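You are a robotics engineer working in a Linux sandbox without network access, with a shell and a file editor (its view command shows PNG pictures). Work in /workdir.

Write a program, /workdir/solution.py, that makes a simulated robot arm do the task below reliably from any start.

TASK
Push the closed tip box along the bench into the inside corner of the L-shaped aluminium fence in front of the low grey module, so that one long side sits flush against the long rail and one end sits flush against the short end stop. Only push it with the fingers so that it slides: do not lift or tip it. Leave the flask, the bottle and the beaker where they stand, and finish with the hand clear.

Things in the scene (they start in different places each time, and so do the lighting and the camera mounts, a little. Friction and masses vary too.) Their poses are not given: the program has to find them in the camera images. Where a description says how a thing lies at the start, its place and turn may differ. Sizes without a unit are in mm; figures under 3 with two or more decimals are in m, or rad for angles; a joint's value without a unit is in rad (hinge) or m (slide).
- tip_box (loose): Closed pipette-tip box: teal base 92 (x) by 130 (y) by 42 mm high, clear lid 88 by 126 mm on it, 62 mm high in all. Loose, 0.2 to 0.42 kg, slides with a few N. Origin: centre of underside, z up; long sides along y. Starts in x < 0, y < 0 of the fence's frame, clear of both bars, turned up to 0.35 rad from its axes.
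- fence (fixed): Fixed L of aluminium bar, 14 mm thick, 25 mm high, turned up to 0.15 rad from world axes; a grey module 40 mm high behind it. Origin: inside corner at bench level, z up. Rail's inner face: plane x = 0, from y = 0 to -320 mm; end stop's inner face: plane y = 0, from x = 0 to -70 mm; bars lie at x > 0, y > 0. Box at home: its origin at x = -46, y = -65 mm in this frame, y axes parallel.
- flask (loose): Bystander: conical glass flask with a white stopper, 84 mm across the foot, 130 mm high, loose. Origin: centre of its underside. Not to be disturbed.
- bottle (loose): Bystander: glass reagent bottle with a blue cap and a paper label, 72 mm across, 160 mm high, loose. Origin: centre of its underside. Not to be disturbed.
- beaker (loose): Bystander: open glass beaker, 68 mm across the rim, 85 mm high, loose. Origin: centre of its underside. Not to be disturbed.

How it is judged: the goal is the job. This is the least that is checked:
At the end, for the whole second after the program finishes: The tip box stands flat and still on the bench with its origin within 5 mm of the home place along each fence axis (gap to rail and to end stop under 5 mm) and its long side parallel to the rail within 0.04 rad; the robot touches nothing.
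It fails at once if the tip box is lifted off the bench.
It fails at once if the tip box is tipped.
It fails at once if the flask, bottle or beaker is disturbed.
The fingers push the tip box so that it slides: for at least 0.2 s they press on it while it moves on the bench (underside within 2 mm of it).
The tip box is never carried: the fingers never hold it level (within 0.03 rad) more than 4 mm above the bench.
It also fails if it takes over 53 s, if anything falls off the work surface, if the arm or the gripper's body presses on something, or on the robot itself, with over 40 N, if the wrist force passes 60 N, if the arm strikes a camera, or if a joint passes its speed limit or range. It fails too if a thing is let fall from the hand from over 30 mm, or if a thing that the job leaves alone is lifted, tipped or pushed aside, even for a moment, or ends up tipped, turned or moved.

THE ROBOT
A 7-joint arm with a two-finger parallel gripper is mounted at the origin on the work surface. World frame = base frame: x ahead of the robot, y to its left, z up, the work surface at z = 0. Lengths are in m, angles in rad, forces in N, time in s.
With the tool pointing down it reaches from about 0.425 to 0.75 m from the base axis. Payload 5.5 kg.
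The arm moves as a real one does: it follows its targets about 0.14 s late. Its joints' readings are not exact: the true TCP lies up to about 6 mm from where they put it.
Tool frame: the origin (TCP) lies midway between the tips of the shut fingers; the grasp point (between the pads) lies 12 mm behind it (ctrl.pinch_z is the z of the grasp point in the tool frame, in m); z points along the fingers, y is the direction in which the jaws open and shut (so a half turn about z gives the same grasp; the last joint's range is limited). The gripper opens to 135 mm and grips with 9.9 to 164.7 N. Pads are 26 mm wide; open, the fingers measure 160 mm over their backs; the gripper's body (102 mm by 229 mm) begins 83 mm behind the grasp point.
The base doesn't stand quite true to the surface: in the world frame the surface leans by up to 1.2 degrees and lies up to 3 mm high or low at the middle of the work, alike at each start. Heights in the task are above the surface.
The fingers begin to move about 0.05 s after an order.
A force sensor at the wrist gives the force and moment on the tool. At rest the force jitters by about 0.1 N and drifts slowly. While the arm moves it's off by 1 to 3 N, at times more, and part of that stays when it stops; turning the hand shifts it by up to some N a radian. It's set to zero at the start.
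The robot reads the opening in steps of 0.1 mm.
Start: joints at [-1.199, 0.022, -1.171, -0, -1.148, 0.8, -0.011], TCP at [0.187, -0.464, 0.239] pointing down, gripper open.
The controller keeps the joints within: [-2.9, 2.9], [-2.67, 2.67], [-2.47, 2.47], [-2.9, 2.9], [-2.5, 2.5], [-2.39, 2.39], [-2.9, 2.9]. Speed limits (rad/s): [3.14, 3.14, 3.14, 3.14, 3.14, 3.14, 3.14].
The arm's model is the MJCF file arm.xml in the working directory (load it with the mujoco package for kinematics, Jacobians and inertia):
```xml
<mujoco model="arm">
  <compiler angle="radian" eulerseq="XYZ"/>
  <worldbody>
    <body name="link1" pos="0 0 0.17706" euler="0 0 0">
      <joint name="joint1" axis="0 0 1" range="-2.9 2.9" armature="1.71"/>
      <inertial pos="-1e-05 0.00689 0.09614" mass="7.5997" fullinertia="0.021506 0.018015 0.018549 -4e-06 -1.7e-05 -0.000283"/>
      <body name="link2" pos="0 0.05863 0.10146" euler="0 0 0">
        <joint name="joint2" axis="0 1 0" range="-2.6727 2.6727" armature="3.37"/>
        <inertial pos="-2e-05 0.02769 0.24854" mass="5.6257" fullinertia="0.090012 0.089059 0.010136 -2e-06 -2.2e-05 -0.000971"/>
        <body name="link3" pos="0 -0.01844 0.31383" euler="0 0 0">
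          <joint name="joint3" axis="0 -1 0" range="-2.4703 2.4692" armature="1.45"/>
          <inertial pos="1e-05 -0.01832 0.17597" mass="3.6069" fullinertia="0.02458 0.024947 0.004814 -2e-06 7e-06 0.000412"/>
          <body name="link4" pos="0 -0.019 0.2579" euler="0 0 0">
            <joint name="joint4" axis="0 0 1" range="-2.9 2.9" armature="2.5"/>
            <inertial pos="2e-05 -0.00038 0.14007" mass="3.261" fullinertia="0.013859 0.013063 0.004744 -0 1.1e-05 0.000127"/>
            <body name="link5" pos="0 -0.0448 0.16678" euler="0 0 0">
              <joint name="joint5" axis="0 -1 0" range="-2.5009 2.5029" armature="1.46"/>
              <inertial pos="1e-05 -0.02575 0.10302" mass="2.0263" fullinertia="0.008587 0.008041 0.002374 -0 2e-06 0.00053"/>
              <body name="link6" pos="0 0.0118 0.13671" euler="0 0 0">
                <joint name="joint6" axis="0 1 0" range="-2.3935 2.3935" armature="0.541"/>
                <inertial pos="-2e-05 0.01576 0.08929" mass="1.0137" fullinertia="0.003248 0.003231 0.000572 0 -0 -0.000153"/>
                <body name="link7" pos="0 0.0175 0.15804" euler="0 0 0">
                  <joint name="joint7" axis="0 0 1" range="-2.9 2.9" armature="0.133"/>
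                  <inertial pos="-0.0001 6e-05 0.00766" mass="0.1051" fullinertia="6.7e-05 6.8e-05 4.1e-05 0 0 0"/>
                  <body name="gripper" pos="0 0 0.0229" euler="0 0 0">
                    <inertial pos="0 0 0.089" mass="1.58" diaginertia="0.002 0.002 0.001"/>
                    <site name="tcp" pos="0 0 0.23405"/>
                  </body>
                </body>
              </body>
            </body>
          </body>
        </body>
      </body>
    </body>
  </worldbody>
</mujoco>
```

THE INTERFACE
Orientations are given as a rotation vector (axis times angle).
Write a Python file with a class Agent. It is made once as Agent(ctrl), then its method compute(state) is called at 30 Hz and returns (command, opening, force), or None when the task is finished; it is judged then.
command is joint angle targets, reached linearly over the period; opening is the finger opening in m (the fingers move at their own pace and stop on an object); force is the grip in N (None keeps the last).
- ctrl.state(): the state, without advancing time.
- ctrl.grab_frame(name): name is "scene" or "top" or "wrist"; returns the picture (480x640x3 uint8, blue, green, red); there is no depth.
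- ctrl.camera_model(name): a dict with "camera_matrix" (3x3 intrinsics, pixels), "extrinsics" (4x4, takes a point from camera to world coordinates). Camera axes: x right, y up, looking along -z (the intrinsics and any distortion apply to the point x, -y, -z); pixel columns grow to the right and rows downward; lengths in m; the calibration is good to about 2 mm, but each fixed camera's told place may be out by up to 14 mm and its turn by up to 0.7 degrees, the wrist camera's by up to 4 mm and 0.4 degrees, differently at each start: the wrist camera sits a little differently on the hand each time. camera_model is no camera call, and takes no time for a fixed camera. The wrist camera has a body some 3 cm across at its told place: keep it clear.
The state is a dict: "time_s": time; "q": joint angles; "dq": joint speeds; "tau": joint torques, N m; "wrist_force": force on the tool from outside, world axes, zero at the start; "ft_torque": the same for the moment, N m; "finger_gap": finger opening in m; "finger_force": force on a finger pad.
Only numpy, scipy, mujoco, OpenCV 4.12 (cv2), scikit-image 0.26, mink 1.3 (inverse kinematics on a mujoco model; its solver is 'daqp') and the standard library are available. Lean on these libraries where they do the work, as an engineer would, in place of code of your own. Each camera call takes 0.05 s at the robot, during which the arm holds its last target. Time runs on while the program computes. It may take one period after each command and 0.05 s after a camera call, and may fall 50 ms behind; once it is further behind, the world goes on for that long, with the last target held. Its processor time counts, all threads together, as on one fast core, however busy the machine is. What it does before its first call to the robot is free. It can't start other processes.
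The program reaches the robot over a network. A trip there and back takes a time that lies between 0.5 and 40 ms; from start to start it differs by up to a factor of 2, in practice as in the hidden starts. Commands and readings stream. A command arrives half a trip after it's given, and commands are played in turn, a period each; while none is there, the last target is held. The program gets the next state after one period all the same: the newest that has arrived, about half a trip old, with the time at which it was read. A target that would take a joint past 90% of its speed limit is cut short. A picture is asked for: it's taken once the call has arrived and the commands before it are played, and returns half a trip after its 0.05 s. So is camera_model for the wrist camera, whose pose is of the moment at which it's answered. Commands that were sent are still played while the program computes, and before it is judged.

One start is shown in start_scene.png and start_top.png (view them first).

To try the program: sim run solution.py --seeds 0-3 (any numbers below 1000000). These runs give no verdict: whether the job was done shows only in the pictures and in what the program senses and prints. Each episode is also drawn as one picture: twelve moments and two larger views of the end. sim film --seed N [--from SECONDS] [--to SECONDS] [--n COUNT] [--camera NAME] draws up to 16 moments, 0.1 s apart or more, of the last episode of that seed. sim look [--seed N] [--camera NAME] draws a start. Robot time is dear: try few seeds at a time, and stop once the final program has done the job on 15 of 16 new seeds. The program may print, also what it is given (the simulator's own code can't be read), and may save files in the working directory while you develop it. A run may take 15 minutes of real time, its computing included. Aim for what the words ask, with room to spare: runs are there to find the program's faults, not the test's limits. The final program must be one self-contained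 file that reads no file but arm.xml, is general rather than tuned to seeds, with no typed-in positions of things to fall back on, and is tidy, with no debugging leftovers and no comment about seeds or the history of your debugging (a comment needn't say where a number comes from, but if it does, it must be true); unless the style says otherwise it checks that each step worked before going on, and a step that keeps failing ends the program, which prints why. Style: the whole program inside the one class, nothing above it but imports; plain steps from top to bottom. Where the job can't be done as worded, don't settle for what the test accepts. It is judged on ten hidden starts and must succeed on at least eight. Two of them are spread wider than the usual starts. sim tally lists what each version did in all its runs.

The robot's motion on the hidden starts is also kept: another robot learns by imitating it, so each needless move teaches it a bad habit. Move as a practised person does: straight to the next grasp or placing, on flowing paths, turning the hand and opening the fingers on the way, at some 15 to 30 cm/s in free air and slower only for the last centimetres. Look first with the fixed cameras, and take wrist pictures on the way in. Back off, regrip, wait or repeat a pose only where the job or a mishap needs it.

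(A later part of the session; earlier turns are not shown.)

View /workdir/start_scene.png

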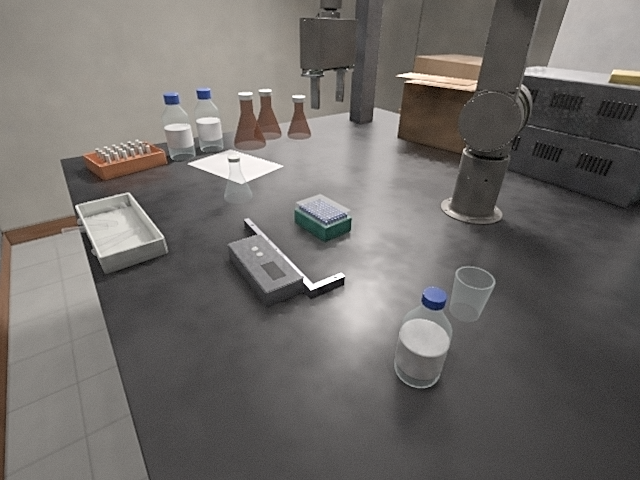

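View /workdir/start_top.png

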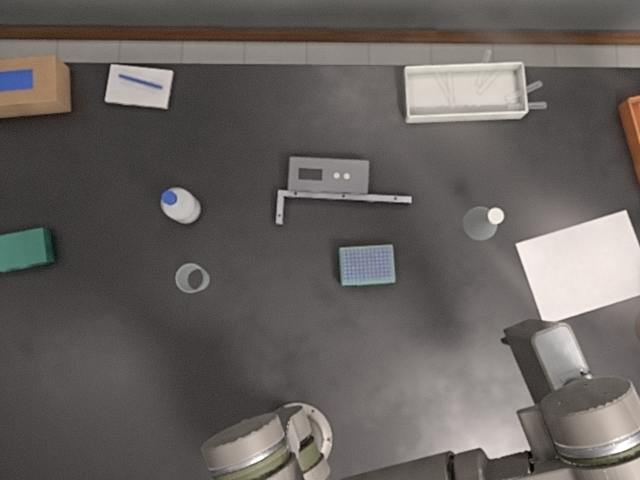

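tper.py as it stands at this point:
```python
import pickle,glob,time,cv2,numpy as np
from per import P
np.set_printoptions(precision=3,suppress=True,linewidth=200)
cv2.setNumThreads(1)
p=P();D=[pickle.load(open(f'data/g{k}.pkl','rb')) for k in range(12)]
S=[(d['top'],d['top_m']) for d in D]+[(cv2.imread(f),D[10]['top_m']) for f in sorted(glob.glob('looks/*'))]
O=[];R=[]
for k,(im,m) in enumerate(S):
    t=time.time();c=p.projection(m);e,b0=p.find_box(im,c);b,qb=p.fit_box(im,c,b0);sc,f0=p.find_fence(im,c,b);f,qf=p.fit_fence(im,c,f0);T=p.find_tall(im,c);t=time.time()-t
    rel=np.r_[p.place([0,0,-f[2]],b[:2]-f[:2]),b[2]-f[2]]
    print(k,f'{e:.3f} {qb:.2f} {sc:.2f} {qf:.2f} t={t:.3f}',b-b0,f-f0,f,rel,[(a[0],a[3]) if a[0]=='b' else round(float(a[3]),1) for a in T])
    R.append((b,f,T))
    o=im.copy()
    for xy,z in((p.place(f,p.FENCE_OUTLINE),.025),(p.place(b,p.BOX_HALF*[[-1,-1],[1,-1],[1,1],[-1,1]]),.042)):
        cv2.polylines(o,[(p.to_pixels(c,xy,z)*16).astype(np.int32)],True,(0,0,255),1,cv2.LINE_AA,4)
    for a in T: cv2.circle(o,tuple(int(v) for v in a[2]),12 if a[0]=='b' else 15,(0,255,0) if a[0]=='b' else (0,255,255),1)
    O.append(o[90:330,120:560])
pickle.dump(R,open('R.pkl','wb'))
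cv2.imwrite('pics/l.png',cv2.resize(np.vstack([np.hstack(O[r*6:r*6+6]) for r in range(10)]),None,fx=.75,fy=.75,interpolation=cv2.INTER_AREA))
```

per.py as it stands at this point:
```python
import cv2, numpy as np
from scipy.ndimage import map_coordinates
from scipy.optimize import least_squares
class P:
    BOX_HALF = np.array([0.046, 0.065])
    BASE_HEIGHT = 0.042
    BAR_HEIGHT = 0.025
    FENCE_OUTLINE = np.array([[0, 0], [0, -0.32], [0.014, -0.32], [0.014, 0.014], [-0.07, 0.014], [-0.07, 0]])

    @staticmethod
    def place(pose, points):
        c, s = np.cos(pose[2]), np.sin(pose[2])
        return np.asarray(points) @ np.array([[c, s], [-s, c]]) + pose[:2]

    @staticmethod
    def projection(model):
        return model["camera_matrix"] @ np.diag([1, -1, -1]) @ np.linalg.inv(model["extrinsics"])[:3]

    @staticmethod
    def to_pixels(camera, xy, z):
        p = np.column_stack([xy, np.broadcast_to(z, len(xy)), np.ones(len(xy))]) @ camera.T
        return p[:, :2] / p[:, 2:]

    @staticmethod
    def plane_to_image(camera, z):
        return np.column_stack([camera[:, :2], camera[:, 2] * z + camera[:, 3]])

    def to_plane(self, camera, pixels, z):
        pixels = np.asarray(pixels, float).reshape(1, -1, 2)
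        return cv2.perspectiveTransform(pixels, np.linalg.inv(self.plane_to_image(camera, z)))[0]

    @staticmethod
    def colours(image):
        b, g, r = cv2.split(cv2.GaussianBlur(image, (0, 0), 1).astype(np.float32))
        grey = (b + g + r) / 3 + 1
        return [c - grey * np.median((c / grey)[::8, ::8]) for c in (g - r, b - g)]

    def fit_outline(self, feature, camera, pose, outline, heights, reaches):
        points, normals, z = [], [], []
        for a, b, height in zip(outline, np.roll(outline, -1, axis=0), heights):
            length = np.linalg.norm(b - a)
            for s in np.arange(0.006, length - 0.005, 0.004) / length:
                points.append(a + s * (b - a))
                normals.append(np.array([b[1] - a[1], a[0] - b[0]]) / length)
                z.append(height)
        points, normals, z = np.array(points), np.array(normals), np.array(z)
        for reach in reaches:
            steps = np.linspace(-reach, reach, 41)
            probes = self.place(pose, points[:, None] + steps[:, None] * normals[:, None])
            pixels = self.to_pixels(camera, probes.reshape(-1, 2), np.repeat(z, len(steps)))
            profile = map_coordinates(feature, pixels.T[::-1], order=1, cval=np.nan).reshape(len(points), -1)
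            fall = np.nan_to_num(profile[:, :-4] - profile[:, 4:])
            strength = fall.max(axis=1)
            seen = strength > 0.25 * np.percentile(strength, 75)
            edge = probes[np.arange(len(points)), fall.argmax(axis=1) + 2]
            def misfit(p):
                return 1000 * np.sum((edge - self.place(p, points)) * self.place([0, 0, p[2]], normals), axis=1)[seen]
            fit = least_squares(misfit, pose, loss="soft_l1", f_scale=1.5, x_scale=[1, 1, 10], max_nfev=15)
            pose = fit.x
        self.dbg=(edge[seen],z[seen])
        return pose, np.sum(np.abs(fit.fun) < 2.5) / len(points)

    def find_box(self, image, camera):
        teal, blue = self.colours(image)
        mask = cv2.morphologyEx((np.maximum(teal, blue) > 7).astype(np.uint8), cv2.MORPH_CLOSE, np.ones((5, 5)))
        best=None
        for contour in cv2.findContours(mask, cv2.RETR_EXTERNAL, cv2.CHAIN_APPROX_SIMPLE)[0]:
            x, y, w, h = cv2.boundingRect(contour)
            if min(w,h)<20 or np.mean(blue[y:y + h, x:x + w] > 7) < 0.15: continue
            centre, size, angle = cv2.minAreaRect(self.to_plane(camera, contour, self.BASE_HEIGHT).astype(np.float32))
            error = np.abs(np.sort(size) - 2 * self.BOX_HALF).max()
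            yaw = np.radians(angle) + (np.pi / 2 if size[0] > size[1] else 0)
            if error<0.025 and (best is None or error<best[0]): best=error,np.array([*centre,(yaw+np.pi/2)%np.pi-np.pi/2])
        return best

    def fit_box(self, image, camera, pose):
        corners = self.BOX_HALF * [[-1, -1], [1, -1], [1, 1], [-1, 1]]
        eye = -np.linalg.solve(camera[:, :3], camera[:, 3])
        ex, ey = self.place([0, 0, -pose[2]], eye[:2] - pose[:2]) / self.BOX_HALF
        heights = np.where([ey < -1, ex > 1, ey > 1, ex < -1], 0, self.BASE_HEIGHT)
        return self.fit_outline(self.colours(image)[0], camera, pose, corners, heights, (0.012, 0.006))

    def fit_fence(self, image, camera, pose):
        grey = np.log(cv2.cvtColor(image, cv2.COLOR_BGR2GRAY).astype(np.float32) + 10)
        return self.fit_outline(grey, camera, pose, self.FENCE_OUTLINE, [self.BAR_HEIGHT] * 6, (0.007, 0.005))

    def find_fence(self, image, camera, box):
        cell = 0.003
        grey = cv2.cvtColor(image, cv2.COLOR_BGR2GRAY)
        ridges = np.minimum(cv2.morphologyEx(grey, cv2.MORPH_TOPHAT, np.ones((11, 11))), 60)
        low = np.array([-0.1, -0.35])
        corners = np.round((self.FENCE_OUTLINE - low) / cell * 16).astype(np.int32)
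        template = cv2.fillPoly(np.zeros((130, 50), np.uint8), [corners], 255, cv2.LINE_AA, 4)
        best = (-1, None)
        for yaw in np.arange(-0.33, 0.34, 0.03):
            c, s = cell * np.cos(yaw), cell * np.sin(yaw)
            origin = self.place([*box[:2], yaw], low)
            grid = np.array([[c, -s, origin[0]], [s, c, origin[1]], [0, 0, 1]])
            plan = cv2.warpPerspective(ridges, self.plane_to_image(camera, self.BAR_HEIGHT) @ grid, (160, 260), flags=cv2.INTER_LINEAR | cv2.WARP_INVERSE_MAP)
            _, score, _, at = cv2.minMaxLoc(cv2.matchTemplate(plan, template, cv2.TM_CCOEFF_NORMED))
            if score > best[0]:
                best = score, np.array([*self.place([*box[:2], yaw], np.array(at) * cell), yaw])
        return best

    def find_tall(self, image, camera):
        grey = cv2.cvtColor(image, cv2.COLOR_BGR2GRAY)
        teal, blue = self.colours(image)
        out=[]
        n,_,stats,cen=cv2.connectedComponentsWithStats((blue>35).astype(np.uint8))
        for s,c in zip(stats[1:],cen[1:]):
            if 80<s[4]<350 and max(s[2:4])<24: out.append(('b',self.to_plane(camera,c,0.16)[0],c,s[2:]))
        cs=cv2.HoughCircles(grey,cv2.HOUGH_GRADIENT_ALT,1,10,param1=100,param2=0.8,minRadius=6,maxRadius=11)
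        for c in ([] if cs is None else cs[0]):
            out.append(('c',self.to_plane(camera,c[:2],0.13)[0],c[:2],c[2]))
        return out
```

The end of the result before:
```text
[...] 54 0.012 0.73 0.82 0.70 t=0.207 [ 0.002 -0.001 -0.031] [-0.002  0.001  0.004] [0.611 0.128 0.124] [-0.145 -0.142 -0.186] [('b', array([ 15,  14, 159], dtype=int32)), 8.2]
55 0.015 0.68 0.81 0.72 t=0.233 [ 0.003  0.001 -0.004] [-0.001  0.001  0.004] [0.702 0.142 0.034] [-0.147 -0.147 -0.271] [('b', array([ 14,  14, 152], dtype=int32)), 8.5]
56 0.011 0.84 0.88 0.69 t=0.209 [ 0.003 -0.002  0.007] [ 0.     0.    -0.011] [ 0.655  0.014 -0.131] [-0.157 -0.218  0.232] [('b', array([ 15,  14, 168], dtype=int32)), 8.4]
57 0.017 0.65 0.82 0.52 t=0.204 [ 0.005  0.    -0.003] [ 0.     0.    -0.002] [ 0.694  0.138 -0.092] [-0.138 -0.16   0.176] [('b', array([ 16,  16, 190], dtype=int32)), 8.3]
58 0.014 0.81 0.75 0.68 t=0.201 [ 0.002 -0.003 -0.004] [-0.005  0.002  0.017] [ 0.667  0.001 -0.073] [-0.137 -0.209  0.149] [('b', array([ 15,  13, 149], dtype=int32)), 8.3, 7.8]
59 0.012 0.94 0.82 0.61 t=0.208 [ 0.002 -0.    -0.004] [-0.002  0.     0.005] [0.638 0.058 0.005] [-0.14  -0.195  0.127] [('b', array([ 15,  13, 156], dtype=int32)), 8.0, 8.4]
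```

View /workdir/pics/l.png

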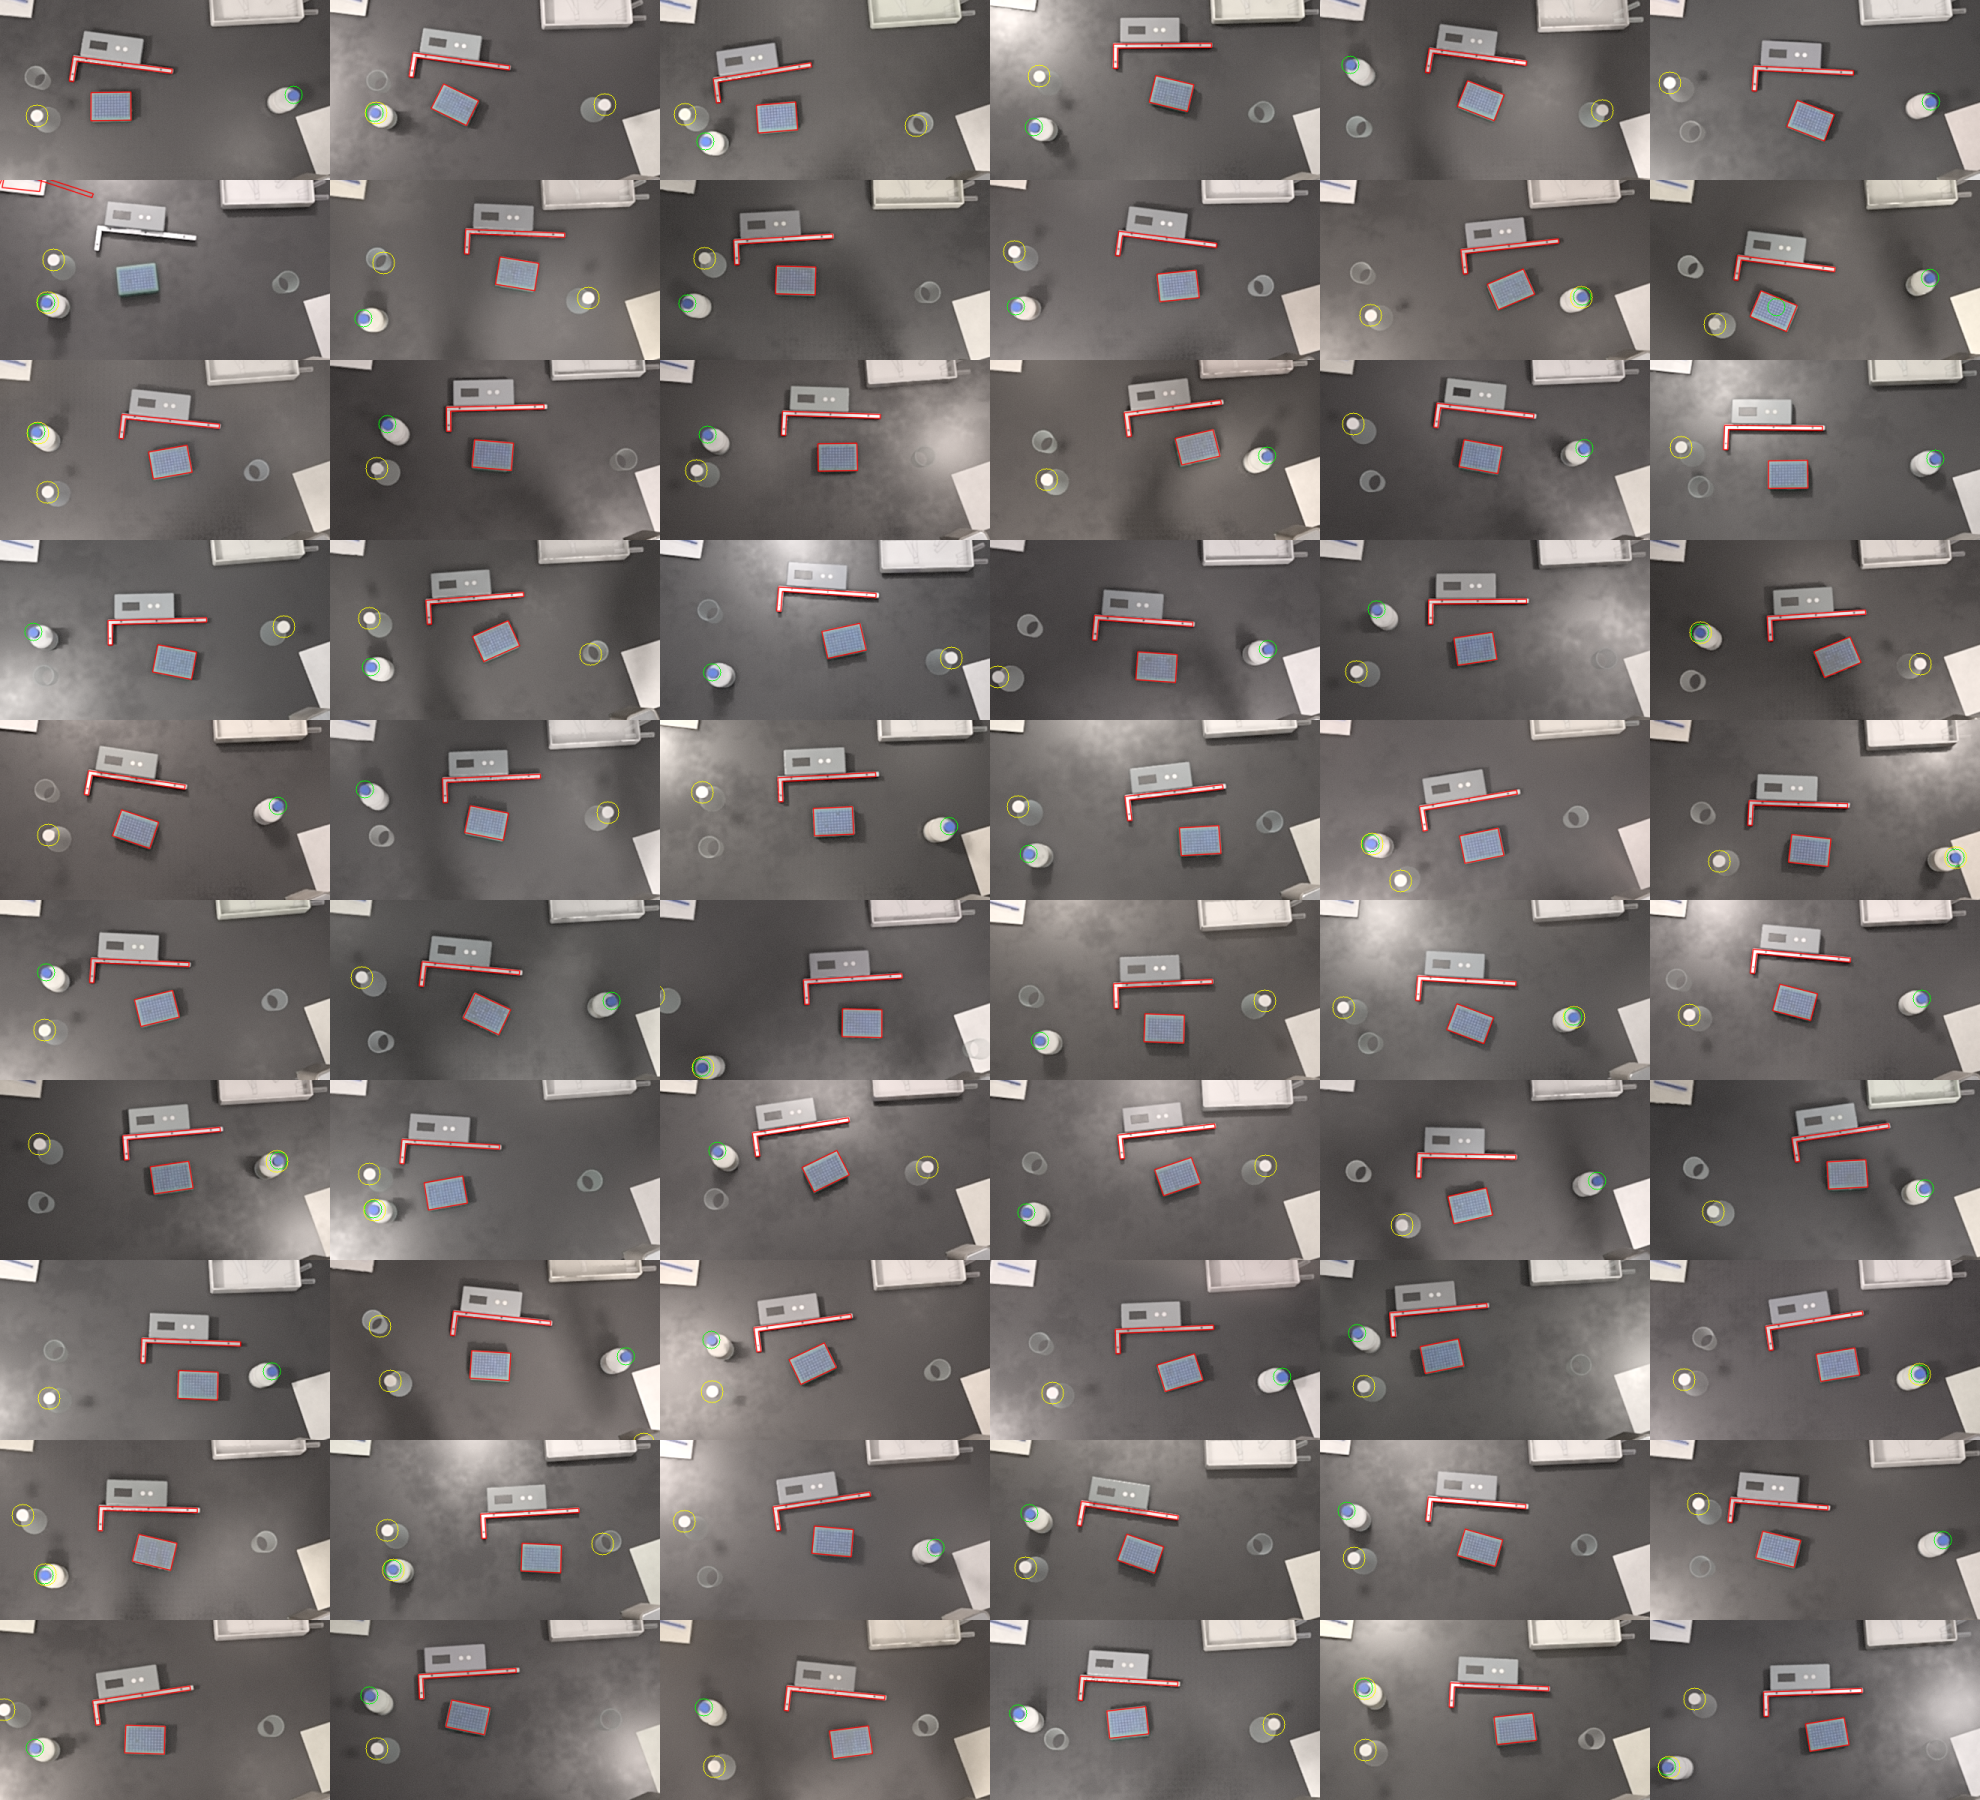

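```bash
cd /workdir; python - <<'E'
s=open('per.py').read()
s=s.replace("if min(w,h)<20 or np.mean(blue[y:y + h, x:x + w] > 7) < 0.15: continue","share=min(np.mean(c[y:y + h, x:x + w] > 7) for c in (teal,blue))\n            if min(w,h)<20 or share < 0.1: continue")
s=s.replace("error<0.025 and (best is None or error<best[0]): best=error,","error<0.03 and (best is None or share>best[0]): best=share,")
s=s.replace("np.log(cv2.cvtColor(image, cv2.COLOR_BGR2GRAY).astype(np.float32) + 10)","cv2.cvtColor(image, cv2.COLOR_BGR2GRAY).astype(np.float32)")
open('per.py','w').write(s)
E
python tper.py | awk '{print $1,$2,$3,$4,$5}' | column -c 200
cat > clr.py <<'E'
import pickle,numpy as np
from per import P
p=P();R=pickle.load(open('R.pkl','rb'));np.set_printoptions(precision=0,suppress=True,linewidth=200)
def hand(box,a,b,back=0):
    p1=np.array([-.046,-.065+a]);p2=np.array([-.046+b,-.065]);j=(p2-p1)/np.hypot(a,b);f=np.array([-j[1],j[0]])
    return np.r_[p.place(box,(p1+p2)/2-(0.013+back)*f),box[2]+np.arctan2(f[1],f[0])]
for k,(b,f,T) in enumerate(R):
    home=np.r_[p.place(f,[-.046,-.065]),f[2]]
    bo=[t[1] for t in T if t[0]=='b' and np.linalg.norm(t[1]-b[:2])>.08]
    ob=[(x,.036) for x in bo]+[(t[1],.022) for t in T if t[0]=='c' and t[3]<9.2 and all(np.linalg.norm(t[1]-x)>.03 for x in bo)]
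    out=[]
    for a,bb in((.065,.046),(.075,.035),(.05,.06)):
        h0,h1=hand(b,a,bb,.025),hand(home,a,bb);m=[]
        for s in (0,.5,1):
            h=h0+s*(h1-h0)
            m.append(min(np.linalg.norm(np.maximum(np.abs(p.place([0,0,-h[2]],x-h[:2]))-[.051,.1145],0))-r for x,r in ob))
        out.append(np.array(m)*1000)
    if min(out[0])<70: print(k,*out,[p.place([0,0,-f[2]],x-f[:2])*1000 for x,r in ob],[x*1000 for x,r in ob])
E
python clr.py
```

```text
2 [100.  47.  32.] [87. 43. 15.] [128.  61.  46.] [array([-207.,   28.]), array([-110.,   89.])] [array([388., 275.]), array([475., 349.])]
7 [ 27. 110. 194.] [ 30.  98. 177.] [ 51. 135. 218.] [array([-306.,  296.]), array([-213., -375.])] [array([398., 277.]), array([ 473., -396.])]
8 [211. 141.  59.] [199. 124.  43.] [236. 170.  87.] [array([-205.,  136.]), array([-65.,  88.])] [array([438., 292.]), array([581., 256.])]
10 [ 32.  91. 147.] [ 15.  71. 128.] [ 40. 104. 167.] [array([-204., -335.]), array([-184.,  310.])] [array([ 468., -386.]), array([435., 258.])]
11 [57. 48. 59.] [51. 36. 44.] [78. 56. 77.] [array([  -7., -603.]), array([-228.,   30.])] [array([ 506., -434.]), array([372., 222.])]
15 [ 18. 109. 201.] [ -2.  91. 187.] [ 32. 130. 227.] [array([-216., -402.]), array([-196.,  275.])] [array([ 530., -437.]), array([483., 239.])]
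37 [116.  73.  46.] [99. 68. 44.] [145.  87.  62.] [array([-241.,   48.]), array([-130.,   81.])] [array([450., 271.]), array([565., 293.])]
38 [131. 181.  64.] [116. 163.  51.] [154. 210.  92.] [array([-68., 111.]), array([-214., -520.])] [array([628., 229.]), array([ 564., -416.])]
39 [ 68. 140. 215.] [ 68. 133. 207.] [ 90. 163. 236.] [array([-229.,  305.]), array([-167., -436.])] [array([443., 291.]), array([ 568., -442.])]
40 [137.  81.  69.] [120.  77.  53.] [167.  96.  87.] [array([ -90., -554.]), array([-236.,   36.])] [array([ 515., -436.]), array([402., 161.])]
41 [ 26. 108. 190.] [ 16.  91. 170.] [ 51. 131. 209.] [array([-239., -360.]), array([-208.,  287.])] [array([ 492., -427.]), array([446., 218.])]
42 [ 30.  61. 130.] [ 44.  75. 129.] [  1.  63. 146.] [array([-102., -388.]), array([-207.,  286.])] [array([ 484., -417.]), array([426., 262.])]
46 [159. 120.  40.] [145. 103.  27.] [186. 136.  67.] [array([-82.,  90.]), array([-243.,   89.])] [array([624., 290.]), array([464., 278.])]
47 [ 38. 139. 240.] [ 27. 125. 225.] [ 63. 164. 261.] [array([-241., -432.]), array([-139.,  280.])] [array([ 477., -411.]), array([485., 309.])]
bash: column: command not found
```

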